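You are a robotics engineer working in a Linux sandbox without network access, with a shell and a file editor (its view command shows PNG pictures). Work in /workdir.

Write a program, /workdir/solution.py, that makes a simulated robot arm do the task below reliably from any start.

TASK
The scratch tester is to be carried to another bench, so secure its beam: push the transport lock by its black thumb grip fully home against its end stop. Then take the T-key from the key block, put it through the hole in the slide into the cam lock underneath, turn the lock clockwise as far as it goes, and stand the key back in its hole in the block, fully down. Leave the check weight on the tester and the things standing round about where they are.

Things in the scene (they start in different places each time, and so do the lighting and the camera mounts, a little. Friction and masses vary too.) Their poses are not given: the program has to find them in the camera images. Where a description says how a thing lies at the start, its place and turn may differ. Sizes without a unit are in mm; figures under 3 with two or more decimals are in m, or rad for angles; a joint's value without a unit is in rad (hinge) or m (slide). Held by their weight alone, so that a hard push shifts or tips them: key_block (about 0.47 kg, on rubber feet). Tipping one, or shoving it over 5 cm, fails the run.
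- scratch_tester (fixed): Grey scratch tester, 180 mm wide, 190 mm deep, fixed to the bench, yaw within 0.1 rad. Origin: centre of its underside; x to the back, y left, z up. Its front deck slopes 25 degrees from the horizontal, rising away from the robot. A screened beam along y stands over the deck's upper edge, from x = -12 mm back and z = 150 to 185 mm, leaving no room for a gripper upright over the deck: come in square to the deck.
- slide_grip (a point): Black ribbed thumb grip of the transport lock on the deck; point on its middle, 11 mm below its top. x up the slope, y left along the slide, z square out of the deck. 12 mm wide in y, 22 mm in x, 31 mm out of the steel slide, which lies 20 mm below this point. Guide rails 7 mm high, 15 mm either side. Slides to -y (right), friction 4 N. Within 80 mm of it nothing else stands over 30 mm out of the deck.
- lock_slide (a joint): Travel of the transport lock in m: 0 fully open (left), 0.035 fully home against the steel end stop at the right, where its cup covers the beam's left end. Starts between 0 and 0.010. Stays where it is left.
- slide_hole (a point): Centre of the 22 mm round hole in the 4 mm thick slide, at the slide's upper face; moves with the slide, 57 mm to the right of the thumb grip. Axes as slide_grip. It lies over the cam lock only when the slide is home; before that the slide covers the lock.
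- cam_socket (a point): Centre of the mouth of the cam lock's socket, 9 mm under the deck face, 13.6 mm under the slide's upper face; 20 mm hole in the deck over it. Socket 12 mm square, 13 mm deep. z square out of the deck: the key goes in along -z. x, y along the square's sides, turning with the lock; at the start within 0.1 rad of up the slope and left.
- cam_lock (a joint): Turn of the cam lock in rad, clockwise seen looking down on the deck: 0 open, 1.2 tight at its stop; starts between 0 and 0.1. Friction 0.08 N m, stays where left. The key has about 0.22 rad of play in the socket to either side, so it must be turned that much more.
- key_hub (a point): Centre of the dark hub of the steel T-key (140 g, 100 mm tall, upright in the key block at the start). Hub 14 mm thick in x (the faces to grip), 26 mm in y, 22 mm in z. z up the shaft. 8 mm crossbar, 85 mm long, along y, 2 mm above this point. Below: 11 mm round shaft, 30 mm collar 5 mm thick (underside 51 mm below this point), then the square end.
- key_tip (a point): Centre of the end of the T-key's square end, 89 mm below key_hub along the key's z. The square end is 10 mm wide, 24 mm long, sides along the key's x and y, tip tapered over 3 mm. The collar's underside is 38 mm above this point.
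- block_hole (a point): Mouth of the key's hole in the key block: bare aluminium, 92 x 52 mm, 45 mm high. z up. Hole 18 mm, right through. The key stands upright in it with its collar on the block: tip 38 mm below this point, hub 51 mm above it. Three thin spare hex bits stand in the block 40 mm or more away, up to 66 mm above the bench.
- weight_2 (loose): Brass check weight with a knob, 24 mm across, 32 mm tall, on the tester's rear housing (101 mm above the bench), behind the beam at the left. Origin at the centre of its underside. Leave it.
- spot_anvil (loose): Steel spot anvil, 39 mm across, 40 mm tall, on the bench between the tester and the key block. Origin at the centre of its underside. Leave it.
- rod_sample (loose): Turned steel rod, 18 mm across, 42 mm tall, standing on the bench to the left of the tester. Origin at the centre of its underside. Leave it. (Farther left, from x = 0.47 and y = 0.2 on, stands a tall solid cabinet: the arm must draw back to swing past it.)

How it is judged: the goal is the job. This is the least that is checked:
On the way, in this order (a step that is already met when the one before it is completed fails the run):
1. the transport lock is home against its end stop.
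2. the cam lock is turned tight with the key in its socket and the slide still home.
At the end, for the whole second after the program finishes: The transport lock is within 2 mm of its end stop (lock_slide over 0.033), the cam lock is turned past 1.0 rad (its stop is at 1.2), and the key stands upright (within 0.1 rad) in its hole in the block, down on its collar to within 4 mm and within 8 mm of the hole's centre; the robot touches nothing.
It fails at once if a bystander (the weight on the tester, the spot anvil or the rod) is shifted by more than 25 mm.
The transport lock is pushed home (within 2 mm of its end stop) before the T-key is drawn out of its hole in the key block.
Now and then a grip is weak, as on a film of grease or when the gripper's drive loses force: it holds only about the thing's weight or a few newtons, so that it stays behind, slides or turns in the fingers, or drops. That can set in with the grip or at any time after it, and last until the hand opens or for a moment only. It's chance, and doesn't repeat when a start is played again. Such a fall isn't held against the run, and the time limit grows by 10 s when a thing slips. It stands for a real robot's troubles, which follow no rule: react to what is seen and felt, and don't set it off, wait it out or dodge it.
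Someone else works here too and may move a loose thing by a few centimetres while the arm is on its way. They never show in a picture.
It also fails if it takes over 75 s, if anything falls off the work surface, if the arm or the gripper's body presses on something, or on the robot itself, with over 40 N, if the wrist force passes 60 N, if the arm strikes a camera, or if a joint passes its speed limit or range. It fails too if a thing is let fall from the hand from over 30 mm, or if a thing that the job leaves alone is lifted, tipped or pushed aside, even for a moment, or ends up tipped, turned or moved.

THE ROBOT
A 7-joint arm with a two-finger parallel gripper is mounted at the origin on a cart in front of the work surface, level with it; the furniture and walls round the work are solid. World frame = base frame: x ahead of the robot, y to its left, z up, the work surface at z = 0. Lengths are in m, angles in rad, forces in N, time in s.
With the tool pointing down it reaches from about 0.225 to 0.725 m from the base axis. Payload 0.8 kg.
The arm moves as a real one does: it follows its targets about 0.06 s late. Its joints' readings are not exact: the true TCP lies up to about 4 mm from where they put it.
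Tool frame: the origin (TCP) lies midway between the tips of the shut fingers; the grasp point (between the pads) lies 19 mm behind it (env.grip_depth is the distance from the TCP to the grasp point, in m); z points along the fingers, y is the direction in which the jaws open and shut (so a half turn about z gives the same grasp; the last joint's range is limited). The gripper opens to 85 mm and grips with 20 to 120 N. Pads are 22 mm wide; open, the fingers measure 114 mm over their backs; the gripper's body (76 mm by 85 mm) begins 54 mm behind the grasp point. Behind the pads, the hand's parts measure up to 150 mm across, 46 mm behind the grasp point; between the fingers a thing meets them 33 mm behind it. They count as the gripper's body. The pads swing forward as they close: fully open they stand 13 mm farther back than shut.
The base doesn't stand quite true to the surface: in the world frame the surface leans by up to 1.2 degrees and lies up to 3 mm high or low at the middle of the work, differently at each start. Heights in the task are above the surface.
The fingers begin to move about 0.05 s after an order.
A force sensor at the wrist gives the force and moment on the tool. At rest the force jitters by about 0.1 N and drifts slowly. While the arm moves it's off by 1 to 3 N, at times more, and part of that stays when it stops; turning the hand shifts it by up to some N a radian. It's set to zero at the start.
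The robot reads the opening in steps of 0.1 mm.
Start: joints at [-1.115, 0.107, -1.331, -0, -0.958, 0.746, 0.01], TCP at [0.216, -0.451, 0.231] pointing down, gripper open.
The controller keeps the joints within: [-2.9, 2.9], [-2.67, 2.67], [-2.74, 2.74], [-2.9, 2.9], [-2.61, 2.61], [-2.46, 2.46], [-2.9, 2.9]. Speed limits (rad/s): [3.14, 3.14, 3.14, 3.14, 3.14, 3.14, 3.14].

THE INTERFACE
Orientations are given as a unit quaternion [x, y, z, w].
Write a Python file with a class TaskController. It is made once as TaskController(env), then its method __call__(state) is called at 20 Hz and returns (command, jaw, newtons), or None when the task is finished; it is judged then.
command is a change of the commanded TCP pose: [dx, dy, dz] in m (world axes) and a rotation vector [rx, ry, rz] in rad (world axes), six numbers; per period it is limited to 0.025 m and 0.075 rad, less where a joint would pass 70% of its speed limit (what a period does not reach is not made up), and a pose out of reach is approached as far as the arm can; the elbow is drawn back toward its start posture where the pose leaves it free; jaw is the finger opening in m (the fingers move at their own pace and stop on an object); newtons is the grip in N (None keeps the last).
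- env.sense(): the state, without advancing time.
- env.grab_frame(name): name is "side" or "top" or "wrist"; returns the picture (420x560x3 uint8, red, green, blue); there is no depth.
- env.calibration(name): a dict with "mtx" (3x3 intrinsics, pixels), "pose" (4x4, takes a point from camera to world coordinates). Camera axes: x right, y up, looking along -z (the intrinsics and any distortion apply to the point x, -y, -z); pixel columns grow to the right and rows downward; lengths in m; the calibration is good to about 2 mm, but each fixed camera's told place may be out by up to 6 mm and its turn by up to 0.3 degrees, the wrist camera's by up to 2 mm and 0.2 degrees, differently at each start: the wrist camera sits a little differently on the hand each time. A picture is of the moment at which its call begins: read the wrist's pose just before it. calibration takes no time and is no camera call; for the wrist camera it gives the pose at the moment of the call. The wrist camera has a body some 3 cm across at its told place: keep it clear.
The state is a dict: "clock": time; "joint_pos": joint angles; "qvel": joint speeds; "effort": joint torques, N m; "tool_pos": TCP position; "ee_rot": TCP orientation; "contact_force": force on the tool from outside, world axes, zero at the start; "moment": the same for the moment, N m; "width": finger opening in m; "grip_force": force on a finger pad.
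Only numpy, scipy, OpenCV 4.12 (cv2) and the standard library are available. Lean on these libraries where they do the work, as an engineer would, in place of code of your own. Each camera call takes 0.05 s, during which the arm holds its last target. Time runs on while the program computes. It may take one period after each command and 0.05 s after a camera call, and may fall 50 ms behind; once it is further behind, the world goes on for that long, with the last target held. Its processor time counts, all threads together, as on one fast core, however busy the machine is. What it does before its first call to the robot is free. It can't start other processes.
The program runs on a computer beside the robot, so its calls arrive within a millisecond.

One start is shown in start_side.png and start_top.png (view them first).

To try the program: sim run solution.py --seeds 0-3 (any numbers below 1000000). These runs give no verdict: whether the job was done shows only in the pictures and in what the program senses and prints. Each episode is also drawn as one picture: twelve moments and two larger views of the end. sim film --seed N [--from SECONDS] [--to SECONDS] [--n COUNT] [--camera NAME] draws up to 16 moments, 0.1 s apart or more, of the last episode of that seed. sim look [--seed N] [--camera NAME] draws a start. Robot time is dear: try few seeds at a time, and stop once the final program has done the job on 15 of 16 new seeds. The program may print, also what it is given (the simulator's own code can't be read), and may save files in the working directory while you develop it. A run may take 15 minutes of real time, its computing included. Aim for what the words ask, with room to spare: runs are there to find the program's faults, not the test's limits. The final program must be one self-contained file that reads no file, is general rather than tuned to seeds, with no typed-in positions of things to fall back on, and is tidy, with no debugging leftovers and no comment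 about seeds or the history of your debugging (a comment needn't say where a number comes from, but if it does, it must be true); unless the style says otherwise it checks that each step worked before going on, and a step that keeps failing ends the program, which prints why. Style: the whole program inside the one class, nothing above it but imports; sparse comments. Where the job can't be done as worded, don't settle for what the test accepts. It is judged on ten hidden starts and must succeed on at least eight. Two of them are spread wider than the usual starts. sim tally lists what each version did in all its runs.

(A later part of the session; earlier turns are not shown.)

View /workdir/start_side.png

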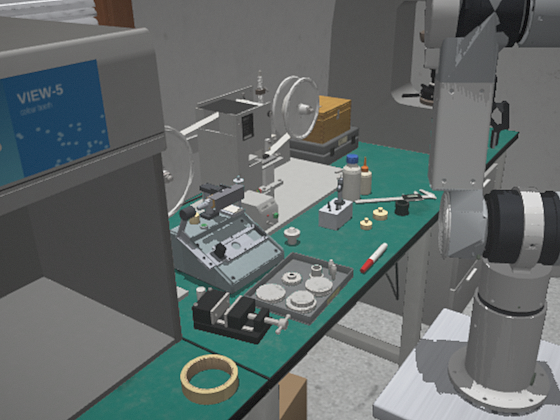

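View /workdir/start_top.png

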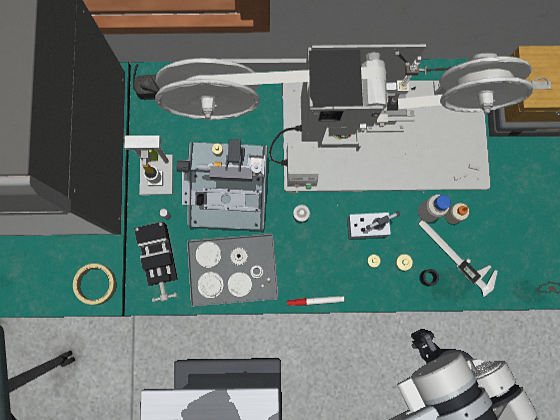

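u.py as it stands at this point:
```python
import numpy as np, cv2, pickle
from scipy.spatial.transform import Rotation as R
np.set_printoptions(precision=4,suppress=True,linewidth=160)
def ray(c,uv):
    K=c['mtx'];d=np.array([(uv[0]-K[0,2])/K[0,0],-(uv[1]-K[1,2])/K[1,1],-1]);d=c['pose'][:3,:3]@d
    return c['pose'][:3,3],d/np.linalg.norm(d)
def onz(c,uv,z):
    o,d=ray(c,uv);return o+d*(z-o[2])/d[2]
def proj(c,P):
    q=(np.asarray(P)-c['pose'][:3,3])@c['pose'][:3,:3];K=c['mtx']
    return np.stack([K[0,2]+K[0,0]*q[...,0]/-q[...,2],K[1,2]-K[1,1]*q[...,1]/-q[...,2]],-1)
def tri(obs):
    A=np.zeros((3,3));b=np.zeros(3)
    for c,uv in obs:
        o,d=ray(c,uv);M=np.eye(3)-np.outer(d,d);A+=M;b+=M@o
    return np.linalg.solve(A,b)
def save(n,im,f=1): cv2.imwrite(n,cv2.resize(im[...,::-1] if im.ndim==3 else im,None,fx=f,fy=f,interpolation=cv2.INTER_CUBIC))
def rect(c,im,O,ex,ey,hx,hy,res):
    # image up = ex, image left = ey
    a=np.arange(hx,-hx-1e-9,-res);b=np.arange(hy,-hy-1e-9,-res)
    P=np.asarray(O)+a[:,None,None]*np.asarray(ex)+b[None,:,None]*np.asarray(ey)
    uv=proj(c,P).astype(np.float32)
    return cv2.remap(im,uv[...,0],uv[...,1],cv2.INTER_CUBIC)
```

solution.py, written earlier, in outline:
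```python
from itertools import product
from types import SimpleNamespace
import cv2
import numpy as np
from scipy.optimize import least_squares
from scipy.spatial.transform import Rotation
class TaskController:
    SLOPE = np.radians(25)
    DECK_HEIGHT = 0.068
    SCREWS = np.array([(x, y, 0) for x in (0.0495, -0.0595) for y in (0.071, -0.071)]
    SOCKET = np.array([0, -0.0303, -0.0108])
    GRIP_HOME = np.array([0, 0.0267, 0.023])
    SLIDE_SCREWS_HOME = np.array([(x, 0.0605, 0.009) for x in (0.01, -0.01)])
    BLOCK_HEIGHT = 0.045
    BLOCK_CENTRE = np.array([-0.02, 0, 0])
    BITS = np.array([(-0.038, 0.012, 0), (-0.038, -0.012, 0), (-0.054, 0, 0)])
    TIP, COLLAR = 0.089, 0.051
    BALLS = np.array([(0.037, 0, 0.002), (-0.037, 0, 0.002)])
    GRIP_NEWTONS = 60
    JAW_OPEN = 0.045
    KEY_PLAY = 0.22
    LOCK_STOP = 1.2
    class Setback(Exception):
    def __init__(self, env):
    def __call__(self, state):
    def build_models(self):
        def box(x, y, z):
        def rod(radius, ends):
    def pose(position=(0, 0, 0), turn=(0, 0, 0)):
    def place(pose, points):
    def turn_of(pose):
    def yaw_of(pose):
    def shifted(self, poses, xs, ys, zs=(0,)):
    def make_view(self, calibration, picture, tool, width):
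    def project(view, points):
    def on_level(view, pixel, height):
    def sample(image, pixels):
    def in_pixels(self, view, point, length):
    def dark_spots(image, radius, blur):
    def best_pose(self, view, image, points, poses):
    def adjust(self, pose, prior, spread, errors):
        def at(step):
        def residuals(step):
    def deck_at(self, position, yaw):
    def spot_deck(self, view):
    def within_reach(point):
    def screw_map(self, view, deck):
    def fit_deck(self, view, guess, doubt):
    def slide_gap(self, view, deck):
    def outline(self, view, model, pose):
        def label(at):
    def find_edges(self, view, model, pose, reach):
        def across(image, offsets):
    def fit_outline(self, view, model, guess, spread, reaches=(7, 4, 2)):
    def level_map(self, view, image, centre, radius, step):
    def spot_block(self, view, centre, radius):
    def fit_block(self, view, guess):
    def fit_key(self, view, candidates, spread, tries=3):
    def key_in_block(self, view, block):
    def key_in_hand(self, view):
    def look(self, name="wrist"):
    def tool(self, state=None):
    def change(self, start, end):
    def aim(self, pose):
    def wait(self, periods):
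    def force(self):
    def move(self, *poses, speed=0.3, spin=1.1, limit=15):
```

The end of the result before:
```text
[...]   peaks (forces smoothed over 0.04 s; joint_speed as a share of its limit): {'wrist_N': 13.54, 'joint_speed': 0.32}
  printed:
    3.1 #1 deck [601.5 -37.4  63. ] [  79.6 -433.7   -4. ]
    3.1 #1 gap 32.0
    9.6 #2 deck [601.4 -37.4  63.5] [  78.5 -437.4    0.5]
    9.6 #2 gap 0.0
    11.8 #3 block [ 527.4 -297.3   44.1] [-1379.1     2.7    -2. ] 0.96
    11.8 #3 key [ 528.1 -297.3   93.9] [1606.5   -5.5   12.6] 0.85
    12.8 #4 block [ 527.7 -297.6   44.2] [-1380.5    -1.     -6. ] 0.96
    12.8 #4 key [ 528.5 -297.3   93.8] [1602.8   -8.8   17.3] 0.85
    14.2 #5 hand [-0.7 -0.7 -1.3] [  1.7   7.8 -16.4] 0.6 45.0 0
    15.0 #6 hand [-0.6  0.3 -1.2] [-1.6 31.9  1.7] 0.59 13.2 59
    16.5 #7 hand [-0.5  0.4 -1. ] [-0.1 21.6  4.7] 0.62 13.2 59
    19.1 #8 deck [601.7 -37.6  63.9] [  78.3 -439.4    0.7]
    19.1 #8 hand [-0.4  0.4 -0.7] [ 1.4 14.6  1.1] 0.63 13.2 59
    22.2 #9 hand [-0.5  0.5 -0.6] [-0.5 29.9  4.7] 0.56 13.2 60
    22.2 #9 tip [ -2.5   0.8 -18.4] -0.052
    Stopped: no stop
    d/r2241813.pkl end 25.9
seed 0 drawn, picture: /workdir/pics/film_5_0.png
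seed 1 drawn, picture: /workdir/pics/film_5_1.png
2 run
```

```bash
cd /workdir; cat > lg.py <<'E'
from u import *
import sys
from solution import TaskController as TC
class E: grip_depth=.0187
c=TC(E())
def load(n): return pickle.load(open(f'd/{n}.pkl','rb'))
def dump(n,t0,t1,F=np.eye(4),ev=1):
    P,L=load(n);M=F[:3,:3]
    np.set_printoptions(precision=1)
    for k,T,s,j in L[::ev]:
        if t0<=s['clock']<=t1:
            A=np.linalg.inv(F)@T;B=np.linalg.inv(F)@c.tool(s)
            print(f"{s['clock']:.2f}",k[-1:],A[:3,3]*1e3,B[:3,3]*1e3,f"yaw {c.yaw_of(A):.3f} {c.yaw_of(B):.3f} F",s['contact_force']@M,'M',s['moment']@M*100,f"w {s['width']*1e3:.1f} {s['grip_force']:.0f}")
def pose(p,e): return c.pose(np.array(p)/1e3,R.from_euler('ZYX',np.array(e)/1e3).as_rotvec())
def view(p): return c.make_view(*p[1:])
E
python3 -c "
from lg import *
dump('r2241783',13.7,14.8)
dump('r2241783',19.3,21.5,pose([607.3,-50.8,68.6],[-112,-442,4.9])@c.pose(c.SOCKET))
dump('r2241813',20.7,25,pose([601.7,-37.6,63.9],[78.3,-439.4,.7])@c.pose(c.SOCKET))
P,L=load('r2241813');P0,_=load('r2241783')
save('z.png',np.hstack([p[2][150:380,240:400] for p in (P0[8],P0[9],P[8],P[9])]),3)
"
```

View /workdir/z.png

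```text
13.70 ['set_jaw'] [ 493.8 -371.7   72.4] [ 494.6 -372.    72.8] yaw -1.147 -1.147 F [-0.4 -0.  -0.1] M [ 1.   2.1 -1.2] w 31.7 0
13.75 ['set_jaw'] [ 493.8 -371.7   72.4] [ 494.6 -372.    72.7] yaw -1.147 -1.147 F [-0.5  0.1 -0.1] M [ 1.4  1.4 -0.4] w 24.2 0
13.80 ['grip_key'] [ 493.8 -371.7   72.4] [ 494.6 -372.    72.6] yaw -1.147 -1.147 F [-0.5 -0.1  0.1] M [ 1.4  1.3 -0.6] w 22.1 0
13.85 ['grip_key'] [ 493.8 -371.7   72.4] [ 494.5 -372.    72.5] yaw -1.147 -1.147 F [-0.4  0.1  0. ] M [1.6 0.9 0.3] w 22.0 0
13.90 ['grip_key'] [ 493.8 -371.7   72.4] [ 494.5 -371.9   72.4] yaw -1.147 -1.147 F [-0.5  0.1  0.1] M [ 2.   1.1 -0.8] w 20.1 0
13.95 ['grip_key'] [ 493.8 -371.7   72.4] [ 494.3 -371.8   72.4] yaw -1.147 -1.147 F [-0.9  0.2  0.1] M [2.  2.6 1. ] w 17.7 0
14.00 ['grip_key'] [ 493.8 -371.7   72.4] [ 494.4 -371.7   72.4] yaw -1.147 -1.147 F [0.  0.7 0.2] M [ 4.6 -1.9  0.3] w 15.3 0
14.05 ['grip_key'] [ 493.8 -371.7   72.4] [ 494.4 -371.8   72.4] yaw -1.147 -1.147 F [-0.6  0.3  0.1] M [-4.4  2.2  0.5] w 13.6 35
14.10 ['wait'] [ 493.8 -371.7   72.4] [ 494.3 -371.8   72.4] yaw -1.147 -1.147 F [-0.7  0.6  3. ] M [ 0.9 -9.5  0.2] w 13.2 59
14.15 ['wait'] [ 493.8 -371.7   72.4] [ 494.3 -371.8   72.5] yaw -1.147 -1.147 F [-0.2  0.4  0.2] M [-2.6 -0.6  0.4] w 13.2 59
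14.20 ['wait'] [ 493.8 -371.7   72.4] [ 494.3 -371.8   72.5] yaw -1.147 -1.147 F [-0.3  0.1  0.5] M [-5.8  1.7  0.7] w 13.2 59
14.25 ['wait'] [ 493.8 -371.7   72.4] [ 494.3 -371.8   72.5] yaw -1.147 -1.147 F [-0.2  0.3  1. ] M [ 1.1 -5.8  0.4] w 13.2 59
14.30 ['move'] [ 493.8 -371.7   72.5] [ 494.2 -371.7   72.4] yaw -1.147 -1.147 F [-0.3  0.2  1.5] M [-2.2 -6.1  0.7] w 13.7 24
14.40 ['move'] [ 493.8 -371.7   72.8] [ 494.2 -371.7   72.4] yaw -1.147 -1.147 F [ 0.  -0.1  0.2] M [-0.6 -6.1  1.3] w 13.8 18
14.45 ['move'] [ 493.9 -371.7   73.3] [ 494.2 -371.7   72.4] yaw -1.147 -1.147 F [-0.1 -0.   0.3] M [-2.  -6.4 -0.1] w 13.8 18
14.50 ['move'] [ 493.9 -371.8   74.2] [ 494.1 -371.6   72.4] yaw -1.147 -1.147 F [0.  0.1 0.5] M [-2.3 -8.4  0.8] w 13.8 18
14.55 ['move'] [ 493.9 -371.9   75.6] [ 493.9 -371.5   72.4] yaw -1.147 -1.147 F [-0.1 -0.1  0. ] M [-1.6 -6.7 -0.4] w 13.8 18
14.60 ['move'] [ 493.9 -371.9   77.4] [ 493.6 -371.2   72.4] yaw -1.147 -1.147 F [ 0.1  0.1 -1.1] M [-2.  -4.4 -0.3] w 13.8 17
14.65 ['move'] [ 493.9 -372.    79.8] [ 492.7 -370.6   72.6] yaw -1.147 -1.147 F [-0.4  0.  -2. ] M [ 3.2  1.2 -0.1] w 13.8 17
14.70 ['move'] [ 494.  -372.2   82.7] [ 492.1 -370.2   73.4] yaw -1.147 -1.147 F [-0.3  0.5 -2.7] M [ 4.3  0.9 -0.3] w 13.8 17
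14.75 ['move'] [ 494.  -372.3   85.9] [ 492.2 -370.4   75.7] yaw -1.147 -1.147 F [-0.3  0.  -2.4] M [1.8 0.6 0. ] w 13.8 17
14.80 ['move'] [ 494.  -372.5   89.4] [ 492.8 -371.    79.4] yaw -1.147 -1.147 F [-0.1  0.3 -1.5] M [ 3.3 -0.2  0.2] w 13.8 17
19.30 ['move'] [ 1.6  1.1 78.2] [ 2.7  1.1 82.7] yaw -0.046 -0.046 F [-2.  -0.1 -1.1] M [ 2.2 57.3  0.2] w 13.1 65
19.35 ['move'] [ 1.6  1.1 76.8] [ 2.5  1.1 80.4] yaw -0.046 -0.046 F [-1.9 -0.5 -2.2] M [ 1.1 57.3  0.1] w 13.1 65
19.40 ['move'] [ 1.6  1.1 75.7] [ 2.4  1.2 78.4] yaw -0.046 -0.046 F [-1.8 -0.5 -2.1] M [ 2.4 56.1 -0.3] w 13.1 65
19.45 ['move'] [ 1.6  1.1 75.1] [ 2.3  1.2 76.8] yaw -0.046 -0.046 F [-1.4  0.2 -1.4] M [ 1.9 53.7 -0.4] w 13.1 65
19.50 ['move'] [ 1.6  1.1 74.7] [ 2.   1.2 75.6] yaw -0.046 -0.046 F [-1.1  0.2 -1.5] M [ 3.  55.4 -0.2] w 13.1 65
19.55 ['move'] [ 1.6  1.1 74.5] [ 1.8  1.2 74.9] yaw -0.046 -0.046 F [-1.2  0.1 -1.7] M [ 3.9 54.8 -0.9] w 13.1 65
19.60 ['move'] [ 1.6  1.1 74.4] [ 1.8  1.2 74.5] yaw -0.046 -0.046 F [-0.9  0.5 -1.5] M [ 4.1 54.8 -0.4] w 13.1 65
19.65 ['wait'] [ 1.6  1.1 74.4] [ 2.   1.2 74.4] yaw -0.046 -0.046 F [-0.9  0.5 -1.2] M [ 4.3 54.2 -0.2] w 13.1 65
19.70 ['wait'] [ 1.6  1.1 74.4] [ 2.2  1.2 74.4] yaw -0.046 -0.046 F [-0.9  0.3 -1.3] M [ 4.3 53.7 -0.8] w 13.1 65
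19.75 ['wait'] [ 1.6  1.1 74.4] [ 2.3  1.2 74.4] yaw -0.046 -0.046 F [-0.9  0.3 -1. ] M [ 3.8 53.1 -0.4] w 13.1 65
19.80 ['creep'] [ 1.6  1.1 73.4] [ 2.2  1.2 74.4] yaw -0.046 -0.046 F [-0.9  0.5 -1.1] M [ 3.6 54.2 -0.1] w 13.1 65
19.85 ['creep'] [ 1.6  1.1 72.4] [ 2.1  1.2 74.3] yaw -0.046 -0.046 F [-1.3  0.1 -1.1] M [ 3.6 56.3 -0.5] w 13.1 65
19.90 ['creep'] [ 1.6  1.1 71.4] [ 2.3  1.2 73.9] yaw -0.046 -0.046 F [-1.5 -0.  -0.5] M [ 3.7 56.1 -0.5] w 13.1 65
19.95 ['creep'] [ 1.6  1.1 70.4] [ 2.8  1.1 72.8] yaw -0.046 -0.046 F [-0.7 -0.4 -0.8] M [ 2.8 50.8 -0.8] w 13.1 65
20.00 ['creep'] [ 1.6  1.1 69.4] [ 2.2  1.1 71.6] yaw -0.046 -0.046 F [-1.   0.2 -1.3] M [ 3.2 55.1 -0.3] w 13.1 65
20.05 ['creep'] [ 1.6  1.1 68.4] [ 1.7  1.1 70.4] yaw -0.046 -0.046 F [-1.7  0.  -1.5] M [ 4.3 57.  -0.9] w 13.1 65
20.10 ['creep'] [ 1.6  1.1 67.4] [ 1.7  1.1 69.3] yaw -0.046 -0.046 F [-1.1 -0.1 -1.4] M [ 2.3 56.3 -0.1] w 13.1 65
20.15 ['creep'] [ 1.6  1.1 66.4] [ 1.9  1.1 68.3] yaw -0.046 -0.046 F [-0.9 -0.1 -1. ] M [ 2.6 55.  -0.4] w 13.1 65
20.20 ['creep'] [ 1.6  1.1 65.4] [ 2.   1.1 67.3] yaw -0.046 -0.046 F [-1.  0. -1.] M [ 4.  54.5 -0.1] w 13.1 65
20.25 ['creep'] [ 1.6  1.1 64.4] [ 1.9  1.1 66.3] yaw -0.046 -0.046 F [-1.4 -0.1 -1.4] M [ 1.5 54.9 -0.2] w 13.1 65
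20.30 ['creep'] [ 1.6  1.1 63.4] [ 1.6  1.2 65.2] yaw -0.046 -0.046 F [-1.3  0.1 -1.2] M [ 2.3 56.2 -0.3] w 13.1 65
20.35 ['creep'] [ 1.6  1.1 62.4] [ 1.6  1.2 64.3] yaw -0.046 -0.046 F [-2.  -0.1  3.5] M [ 2.  60.4 -0.6] w 13.1 66
20.40 ['wait'] [ 1.6  1.1 62.4] [ 1.8  1.2 64.2] yaw -0.046 -0.046 F [-2.8 -0.2  7.2] M [-0.2 85.8 -0.9] w 13.1 67
20.45 ['wait'] [ 1.6  1.1 62.4] [ 2.   1.2 63.9] yaw -0.046 -0.046 F [-3.5  0.1 11.7] M [  3.8 101.8  -1.2] w 13.1 67
20.50 ['move'] [ 1.6  1.1 62.4] [ 1.9  1.2 63.8] yaw -0.046 -0.046 F [-3.4 -0.1 11.4] M [ 0.3 98.4 -1.3] w 13.1 67
20.60 ['move'] [ 1.6  1.1 62.6] [ 1.9  1.2 63.8] yaw -0.046 -0.046 F [-3.3 -0.1 11.1] M [ 1.2 99.  -1.1] w 13.1 67
20.65 ['move'] [ 1.7  1.1 62.9] [ 2.   1.2 63.8] yaw -0.046 -0.046 F [-3.3  0.  11.2] M [ 3.2 99.7 -0.8] w 13.1 67
20.70 ['move'] [ 1.7  1.1 63.5] [ 2.   1.2 63.8] yaw -0.046 -0.046 F [-3.4  0.  11. ] M [ 1.1 99.6 -1.3] w 13.1 67
20.75 ['move'] [ 1.9  1.1 64.4] [ 2.   1.2 63.8] yaw -0.047 -0.046 F [-3.3 -0.  11.2] M [ 1.  99.2 -2. ] w 13.1 67
20.80 ['move'] [ 2.   1.1 65.5] [ 1.9  1.2 63.8] yaw -0.047 -0.046 F [-3.2 -0.1 10.1] M [ 1.5 98.  -1.4] w 13.1 67
20.85 ['move'] [ 2.2  1.1 66.9] [ 1.9  1.2 63.9] yaw -0.047 -0.046 F [-2.4 -0.2  7.1] M [ 1.1 84.2 -1.6] w 13.1 67
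20.90 ['move'] [ 2.4  1.1 68.3] [ 1.8  1.2 64.1] yaw -0.047 -0.046 F [-1.8 -0.2  2.2] M [ 0.6 66.1 -0.6] w 13.1 66
20.95 ['creep'] [ 2.6  1.1 67.4] [ 1.6  1.2 64.6] yaw -0.047 -0.046 F [-0.8 -0.3 -1.7] M [ 2.2 49.4 -0.3] w 13.1 66
21.00 ['creep'] [ 2.8  1.1 66.4] [ 0.5  1.2 65.5] yaw -0.047 -0.045 F [-2.2 -0.3 -1. ] M [ 2.1 63.7 -0.3] w 13.1 66
21.05 ['creep'] [ 3.   1.1 65.4] [ 1.5  1.3 66. ] yaw -0.047 -0.045 F [-1.9 -0.1 -0.9] M [ 2.5 57.9 -0.4] w 13.1 66
21.10 ['creep'] [ 3.2  1.1 64.4] [ 2.7  1.3 66. ] yaw -0.047 -0.045 F [-0.5 -0.  -0.9] M [ 2.4 49.9 -0.1] w 13.1 66
21.15 ['creep'] [ 3.4  1.1 63.4] [ 2.6  1.4 65.4] yaw -0.047 -0.045 F [-0.9  0.1 -0.9] M [ 2.6 55.2 -0.4] w 13.1 66
21.20 ['creep'] [ 3.6  1.1 62.5] [ 2.5  1.5 64.4] yaw -0.047 -0.046 F [-2.   0.2  6.1] M [ 4.  54.6 -0.1] w 13.1 67
21.25 ['creep'] [ 3.8  1.  61.5] [ 3.1  1.4 64.4] yaw -0.047 -0.046 F [-2.4  0.1  7.8] M [-0.5 91.2 -1. ] w 13.1 67
21.30 ['creep'] [ 4.   1.  60.5] [ 3.5  1.3 64.3] yaw -0.047 -0.046 F [-4.5  1.  13.2] M [ 12.4 119.2  -0.4] w 13.1 68
21.35 ['wait'] [ 4.   1.  60.5] [ 3.7  1.3 64.1] yaw -0.047 -0.046 F [-5.5  0.7 18.3] M [ 12.6 145.1  -0.5] w 13.1 68
21.40 ['wait'] [ 4.   1.  60.5] [ 3.9  1.3 64. ] yaw -0.047 -0.046 F [-6.3  1.2 21.9] M [ 14.8 169.3  -0.9] w 13.1 69
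21.45 ['wait'] [ 4.   1.  60.5] [ 3.9  1.3 64. ] yaw -0.047 -0.046 F [-6.4  1.  21.4] M [ 15.2 170.1  -1.9] w 13.1 69
21.50 ['wait'] [ 4.   1.  60.5] [ 3.9  1.2 64. ] yaw -0.047 -0.046 F [-6.5  1.  21.2] M [ 14.4 170.7  -2.1] w 13.1 69
20.70 ['move'] [ 0.6 -0.4 73.3] [ 1.1 -0.9 74.5] yaw -0.051 -0.050 F [-0.2  0.2 -1.2] M [ 0.6 52.8 -0.8] w 13.2 59
20.75 ['move'] [ 0.6 -0.4 73.1] [ 1.2 -0.8 73.8] yaw -0.051 -0.051 F [-0.7  0.3 -1.3] M [ 1.  50.9 -0.2] w 13.2 59
20.80 ['move'] [ 0.6 -0.4 73. ] [ 1.2 -0.7 73.4] yaw -0.051 -0.051 F [-0.6  0.1 -1.2] M [ 2.5 51.4 -0.4] w 13.2 59
20.85 ['wait'] [ 0.6 -0.4 73. ] [ 1.  -0.6 73.1] yaw -0.051 -0.051 F [-0.8  0.2 -1.3] M [ 2.7 52.5 -0.9] w 13.2 59
20.90 ['wait'] [ 0.6 -0.4 73. ] [ 1.  -0.6 73.1] yaw -0.051 -0.051 F [-0.8  0.  -1.4] M [ 1.5 52.7 -0.7] w 13.2 59
20.95 ['wait'] [ 0.6 -0.4 73. ] [ 1.1 -0.6 73.1] yaw -0.051 -0.051 F [-0.8  0.2 -1.3] M [ 1.6 52.1  0. ] w 13.2 59
21.00 ['creep'] [ 0.6 -0.4 72. ] [ 1.2 -0.6 73.1] yaw -0.051 -0.051 F [-0.5  0.4 -1.3] M [ 2.  51.1  0.2] w 13.2 59
21.05 ['creep'] [ 0.6 -0.4 71. ] [ 1.1 -0.5 73. ] yaw -0.051 -0.051 F [-0.7  0.3 -1.2] M [ 1.5 53.6 -0.4] w 13.2 59
21.10 ['creep'] [ 0.6 -0.4 70. ] [ 1.4 -0.6 72.6] yaw -0.051 -0.051 F [-0.7  0.3 -1. ] M [ 2.3 53.7 -0.6] w 13.2 59
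21.15 ['creep'] [ 0.6 -0.4 69. ] [ 1.8 -0.6 71.5] yaw -0.051 -0.051 F [-0.4  0.4 -2.1] M [ 2.3 47.6 -0.3] w 13.2 59
21.20 ['creep'] [ 0.6 -0.4 68. ] [ 1.2 -0.5 70.3] yaw -0.051 -0.051 F [-0.7  0.8 -2.2] M [ 1.5 53.7 -0.2] w 13.2 59
21.25 ['creep'] [ 0.6 -0.4 67. ] [ 0.7 -0.4 69.1] yaw -0.051 -0.051 F [-1.1  0.5 -2. ] M [ 2.7 55.4  0.3] w 13.2 59
21.30 ['creep'] [ 0.6 -0.4 66. ] [ 0.7 -0.3 68. ] yaw -0.051 -0.051 F [-0.5  1.  -1.6] M [ 3.2 53.2  0.6] w 13.2 59
21.35 ['creep'] [ 0.6 -0.4 65. ] [ 0.9 -0.4 67. ] yaw -0.051 -0.051 F [-0.8  0.8 -1.4] M [ 1.8 51.2  0.3] w 13.2 59
21.40 ['creep'] [ 0.6 -0.4 64. ] [ 1.  -0.5 66.1] yaw -0.051 -0.051 F [-0.7  0.5 -1.1] M [ 1.1 50.6  0.1] w 13.2 59
21.45 ['creep'] [ 0.6 -0.4 63. ] [ 0.9 -0.4 65. ] yaw -0.051 -0.051 F [-0.4  0.5 -1.2] M [ 2.  51.7  0.4] w 13.2 59
21.50 ['creep'] [ 0.6 -0.4 62. ] [ 0.6 -0.3 63.9] yaw -0.051 -0.051 F [-1.   0.9 -1.3] M [ 1.8 52.9  0.8] w 13.2 59
21.55 ['creep'] [ 0.6 -0.4 61. ] [ 0.6 -0.3 62.9] yaw -0.051 -0.051 F [-0.5  1.2 -1.3] M [ 2.7 51.9 -0.1] w 13.2 59
21.60 ['creep'] [ 0.6 -0.4 60. ] [ 0.6 -0.3 61.9] yaw -0.051 -0.051 F [-0.7  0.4 -1. ] M [ 1.3 57.3  0.8] w 13.2 59
21.65 ['creep'] [ 0.6 -0.4 59. ] [ 0.  -0.3 60.8] yaw -0.051 -0.051 F [-0.8  0.9 -0.9] M [ 1.3 64.2  0.7] w 13.2 59
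21.70 ['creep'] [ 0.6 -0.4 58. ] [-0.3 -0.2 59.7] yaw -0.051 -0.051 F [-1.   0.6 -1. ] M [ 2.6 65.2 -0.2] w 13.2 59
21.75 ['creep'] [ 0.6 -0.4 57. ] [-0.4 -0.1 58.5] yaw -0.051 -0.051 F [-1.1  0.6 -1.4] M [ 3.  65.9  0.4] w 13.2 59
21.80 ['creep'] [ 0.6 -0.4 56. ] [-0.4 -0.2 57.6] yaw -0.051 -0.051 F [-0.7  1.  -1.2] M [ 3.1 68.9  0.5] w 13.2 59
21.85 ['creep'] [ 0.6 -0.4 55. ] [-0.4 -0.2 56.5] yaw -0.051 -0.051 F [-0.8  0.7 -1. ] M [ 2.3 68.7  0.9] w 13.2 59
21.90 ['creep'] [ 0.6 -0.4 54. ] [-0.4 -0.2 55.5] yaw -0.051 -0.051 F [-1.5  0.6 -0.9] M [ 1.9 67.7  0.3] w 13.2 59
21.95 ['creep'] [ 0.6 -0.4 53. ] [-0.4 -0.2 54.4] yaw -0.051 -0.051 F [-1.4  0.7 -1.5] M [ 1.7 68.6  0.2] w 13.2 59
22.00 ['creep'] [ 0.6 -0.4 52. ] [-0.5 -0.1 53.4] yaw -0.051 -0.051 F [-1.6  0.6 -1.6] M [ 2.6 68.9  0.5] w 13.2 59
22.05 ['creep'] [ 0.6 -0.4 51. ] [-0.5 -0.1 52.4] yaw -0.051 -0.051 F [-1.   0.3 -1.6] M [ 2.5 68.5  0.8] w 13.2 59
22.10 ['creep'] [ 0.6 -0.4 50. ] [-0.5 -0.1 51.3] yaw -0.051 -0.051 F [-0.9  1.  -1.4] M [ 2.3 66.1  0.3] w 13.2 59
22.15 ['wait'] [ 0.6 -0.4 50. ] [-0.5 -0.1 50.5] yaw -0.051 -0.051 F [-1.8  1.   6.3] M [ 0.6 72.5  0.2] w 13.2 61
22.20 ['wait'] [ 0.6 -0.4 50. ] [-0.2 -0.2 50.5] yaw -0.051 -0.051 F [-2.7  0.7  6.5] M [  1.4 104.5   1. ] w 13.2 60
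22.25 ['turn_lock'] [-1.5  0.1 51. ] [-0.2 -0.2 50.5] yaw -0.091 -0.051 F [-2.7  1.1  5.6] M [ 12.2 108.5   0.6] w 13.2 60
22.35 ['turn_lock'] [-1.5  0.1 51. ] [-0.  -0.2 50.5] yaw -0.131 -0.058 F [-3.5  1.2  6.3] M [ 31.3 148.6   2.4] w 13.2 60
22.40 ['turn_lock'] [-1.5  0.1 51. ] [-1.3  0.1 50.6] yaw -0.171 -0.089 F [-3.   0.5  0.5] M [-10.7  79.2   0.3] w 13.2 59
22.45 ['turn_lock'] [-1.6  0.  51. ] [-1.3  1.1 50.6] yaw -0.211 -0.127 F [-1.5  0.7  1.2] M [ -7.4 107.9   0.6] w 13.2 60
22.50 ['turn_lock'] [-1.6 -0.  51. ] [-1.6  0.9 50.6] yaw -0.251 -0.167 F [-2.7  0.4  1.2] M [11.9 91.   0.6] w 13.2 59
22.55 ['turn_lock'] [-1.6 -0.1 51. ] [-1.5  0.9 50.6] yaw -0.291 -0.207 F [-2.4  0.6  0.6] M [  3.7 108.2   0.5] w 13.2 60
22.60 ['turn_lock'] [-1.7 -0.1 51. ] [-1.7  0.9 50.6] yaw -0.331 -0.247 F [-2.1  1.4  1.6] M [  4.1 100.1   0.4] w 13.2 60
22.65 ['turn_lock'] [-1.7 -0.1 51. ] [-1.7  0.9 50.6] yaw -0.371 -0.286 F [-2.5  0.3  2.2] M [ 9.4 99.8  3.2] w 13.2 60
22.70 ['turn_lock'] [-1.7 -0.2 51. ] [-1.6  0.9 50.6] yaw -0.411 -0.325 F [-2.3  0.1  1.6] M [12.4 99.7  7.9] w 13.2 60
22.75 ['turn_lock'] [-1.8 -0.2 51. ] [-1.6  1.  50.6] yaw -0.451 -0.365 F [-1.6  0.6  1.2] M [16.2 93.8  9.8] w 13.2 60
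22.80 ['turn_lock'] [-1.8 -0.2 51. ] [-1.6  1.1 50.6] yaw -0.491 -0.405 F [-2.1  1.6  2. ] M [20.5 93.1  9.1] w 13.2 60
22.85 ['turn_lock'] [-1.9 -0.2 51. ] [-1.5  1.1 50.6] yaw -0.531 -0.445 F [-1.4  1.5  1.6] M [20.7 88.8  8.6] w 13.2 60
22.90 ['turn_lock'] [-1.9 -0.3 51. ] [-1.5  1.2 50.6] yaw -0.571 -0.485 F [-1.1  1.4  1.9] M [25.4 86.1  9.2] w 13.2 60
22.95 ['turn_lock'] [-1.9 -0.3 51. ] [-1.5  1.2 50.6] yaw -0.611 -0.525 F [-0.8  1.9  2.6] M [26.6 84.2  9.6] w 13.2 60
23.00 ['turn_lock'] [-2.  -0.3 51. ] [-1.4  1.3 50.6] yaw -0.651 -0.565 F [-1.4  1.8  2.1] M [29.7 82.5  8.9] w 13.2 60
23.05 ['turn_lock'] [-2.  -0.3 51. ] [-1.3  1.3 50.6] yaw -0.691 -0.605 F [-1.9  2.   0.4] M [31.9 82.9  9.3] w 13.2 60
23.10 ['turn_lock'] [-2.1 -0.4 51. ] [-1.3  1.4 50.6] yaw -0.731 -0.645 F [-2.6  2.2  0.1] M [34.  83.9  9.4] w 13.2 60
23.15 ['turn_lock'] [-2.1 -0.4 51. ] [-1.2  1.4 50.6] yaw -0.771 -0.685 F [-1.8  1.5  0.2] M [37.9 82.5  8.6] w 13.2 60
23.20 ['turn_lock'] [-2.2 -0.4 51. ] [-1.1  1.4 50.6] yaw -0.811 -0.725 F [-0.7  2.  -0. ] M [39.1 80.6  9.6] w 13.2 60
23.25 ['turn_lock'] [-2.2 -0.4 51. ] [-1.1  1.5 50.6] yaw -0.851 -0.765 F [-1.6  1.7  0.4] M [40.1 80.9  8.4] w 13.2 60
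23.30 ['turn_lock'] [-2.3 -0.4 51. ] [-1.   1.5 50.6] yaw -0.891 -0.805 F [-1.1  2.1  1.1] M [42.2 79.8  9. ] w 13.2 60
23.35 ['turn_lock'] [-2.3 -0.4 51. ] [-0.9  1.5 50.6] yaw -0.931 -0.845 F [-2.3  1.6  1.1] M [44.2 78.9  8.4] w 13.2 60
23.40 ['turn_lock'] [-2.4 -0.4 51. ] [-0.8  1.5 50.6] yaw -0.971 -0.885 F [-1.8  1.6  0.6] M [47.2 78.4  7.9] w 13.2 60
23.45 ['turn_lock'] [-2.4 -0.4 51. ] [-0.8  1.6 50.6] yaw -1.011 -0.925 F [-1.6  2.5  0.7] M [47.7 77.1  8.9] w 13.2 60
23.50 ['turn_lock'] [-2.5 -0.4 51. ] [-0.7  1.6 50.6] yaw -1.051 -0.965 F [-1.7  1.6 -0.3] M [48.9 73.4  8.1] w 13.2 60
23.55 ['turn_lock'] [-2.5 -0.4 51. ] [-0.6  1.6 50.6] yaw -1.091 -1.005 F [-1.5  2.2  0.1] M [50.1 71.8  8.9] w 13.2 60
23.60 ['turn_lock'] [-2.6 -0.4 51. ] [-0.5  1.6 50.6] yaw -1.131 -1.045 F [-1.2  1.9  0.3] M [50.1 69.4  7.5] w 13.2 60
23.65 ['turn_lock'] [-2.6 -0.4 51. ] [-0.5  1.6 50.6] yaw -1.171 -1.085 F [-1.9  2.2  0.2] M [51.5 66.9  8.3] w 13.2 60
23.70 ['turn_lock'] [-2.7 -0.4 51. ] [-0.4  1.6 50.6] yaw -1.211 -1.125 F [-1.   2.3 -0.6] M [51.2 64.4  8.1] w 13.2 60
23.75 ['turn_lock'] [-2.7 -0.4 51. ] [-0.3  1.6 50.6] yaw -1.251 -1.165 F [-1.3  1.7 -0.4] M [52.3 63.5  8.1] w 13.2 59
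23.80 ['turn_lock'] [-2.7 -0.4 51. ] [-0.2  1.6 50.6] yaw -1.266 -1.205 F [-0.7  1.3 -0.6] M [51.6 60.1  7.9] w 13.2 59
23.85 ['turn_lock'] [-2.7 -0.4 51. ] [-0.2  1.6 50.6] yaw -1.281 -1.240 F [-0.7  1.6 -0.5] M [51.  60.6  7.6] w 13.2 59
23.90 ['turn_lock'] [-2.8 -0.4 51. ] [-0.1  1.6 50.6] yaw -1.296 -1.261 F [-1.   2.  -0.4] M [51.7 57.7  6.9] w 13.2 59
23.95 ['turn_lock'] [-2.8 -0.4 51. ] [-0.1  1.6 50.6] yaw -1.311 -1.278 F [-0.8  2.7 -0.8] M [51.7 57.4  6.8] w 13.2 59
24.00 ['turn_lock'] [-2.8 -0.4 51. ] [-0.1  1.6 50.6] yaw -1.326 -1.293 F [-0.7  2.9 -0.8] M [51.7 56.1  7. ] w 13.2 59
24.05 ['turn_lock'] [-2.8 -0.4 51. ] [-0.   1.6 50.6] yaw -1.341 -1.308 F [-1.1  2.2 -0.9] M [51.7 55.2  6.4] w 13.2 59
24.10 ['turn_lock'] [-2.8 -0.4 51. ] [-0.   1.6 50.6] yaw -1.356 -1.323 F [-1.4  1.7 -0.7] M [51.  54.5  6.3] w 13.2 59
24.15 ['turn_lock'] [-2.9 -0.4 51. ] [ 0.   1.6 50.6] yaw -1.371 -1.338 F [-1.   2.2 -0.3] M [50.9 54.5  5.7] w 13.2 59
24.20 ['turn_lock'] [-2.9 -0.4 51. ] [ 0.   1.6 50.6] yaw -1.386 -1.353 F [-0.7  2.  -0.2] M [51.2 51.5  6.1] w 13.2 59
24.25 ['turn_lock'] [-2.9 -0.4 51. ] [ 0.1  1.6 50.6] yaw -1.401 -1.368 F [-0.4  1.9 -0.3] M [50.3 52.4  6.6] w 13.2 59
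24.30 ['turn_lock'] [-2.9 -0.4 51. ] [ 0.1  1.6 50.6] yaw -1.416 -1.383 F [-0.4  1.8 -0.8] M [51.2 50.6  6.4] w 13.2 59
24.35 ['turn_lock'] [-2.9 -0.4 51. ] [ 0.1  1.6 50.7] yaw -1.431 -1.398 F [-0.8  1.2 -0.8] M [50.9 50.9  6.9] w 13.2 59
24.40 ['turn_lock'] [-2.9 -0.4 51. ] [ 0.2  1.6 50.6] yaw -1.446 -1.413 F [-0.9  2.1 -1.3] M [51.4 50.   6.2] w 13.2 59
24.45 ['turn_lock'] [-3.  -0.4 51. ] [ 0.2  1.6 50.6] yaw -1.461 -1.428 F [-0.6  1.9 -0.8] M [50.4 49.4  6.4] w 13.2 59
24.50 ['turn_lock'] [-3.  -0.4 51. ] [ 0.2  1.6 50.6] yaw -1.476 -1.443 F [-0.1  1.9 -1.6] M [49.8 47.7  5.6] w 13.2 59
24.55 ['turn_lock'] [-3.  -0.4 51. ] [ 0.2  1.6 50.7] yaw -1.491 -1.458 F [-0.6  1.8 -1.6] M [50.2 47.2  6.8] w 13.2 59
24.60 ['turn_lock'] [-3.  -0.4 51. ] [ 0.3  1.6 50.7] yaw -1.506 -1.473 F [-0.8  1.9 -1.3] M [50.1 46.8  6.5] w 13.2 59
24.65 ['turn_lock'] [-3.  -0.3 51. ] [ 0.3  1.6 50.7] yaw -1.521 -1.488 F [-0.6  2.5 -1.6] M [50.1 45.8  7.5] w 13.2 59
24.70 ['turn_lock'] [-3.  -0.3 51. ] [ 0.3  1.6 50.7] yaw -1.536 -1.503 F [-0.4  2.6 -1.4] M [49.  45.1  6.2] w 13.2 59
24.75 ['turn_lock'] [-3.1 -0.3 51. ] [ 0.4  1.6 50.7] yaw -1.551 -1.518 F [-0.4  2.3 -2.2] M [48.1 44.4  6.7] w 13.2 59
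24.80 ['turn_lock'] [-3.1 -0.3 51. ] [ 0.4  1.5 50.7] yaw -1.566 -1.533 F [-0.5  2.1 -1.6] M [47.6 43.8  6.6] w 13.2 59
24.85 ['turn_lock'] [-3.1 -0.3 51. ] [ 0.4  1.5 50.7] yaw -1.581 -1.548 F [-0.3  1.6 -1.1] M [47.2 42.5  9.1] w 13.2 59
24.90 ['turn_lock'] [-3.1 -0.3 51. ] [ 0.4  1.5 50.7] yaw -1.596 -1.562 F [-0.3  1.7 -1.8] M [48.5 41.  13. ] w 13.2 59
24.95 ['turn_lock'] [-3.1 -0.3 51. ] [ 0.4  1.5 50.7] yaw -1.611 -1.577 F [-0.1  2.2 -2.4] M [53.2 33.7 14.2] w 13.2 59
25.00 ['turn_lock'] [-3.1 -0.3 51. ] [ 0.4  1.4 50.7] yaw -1.626 -1.592 F [ 0.5  1.9 -2.7] M [57.6 27.3 15.7] w 13.2 59
```

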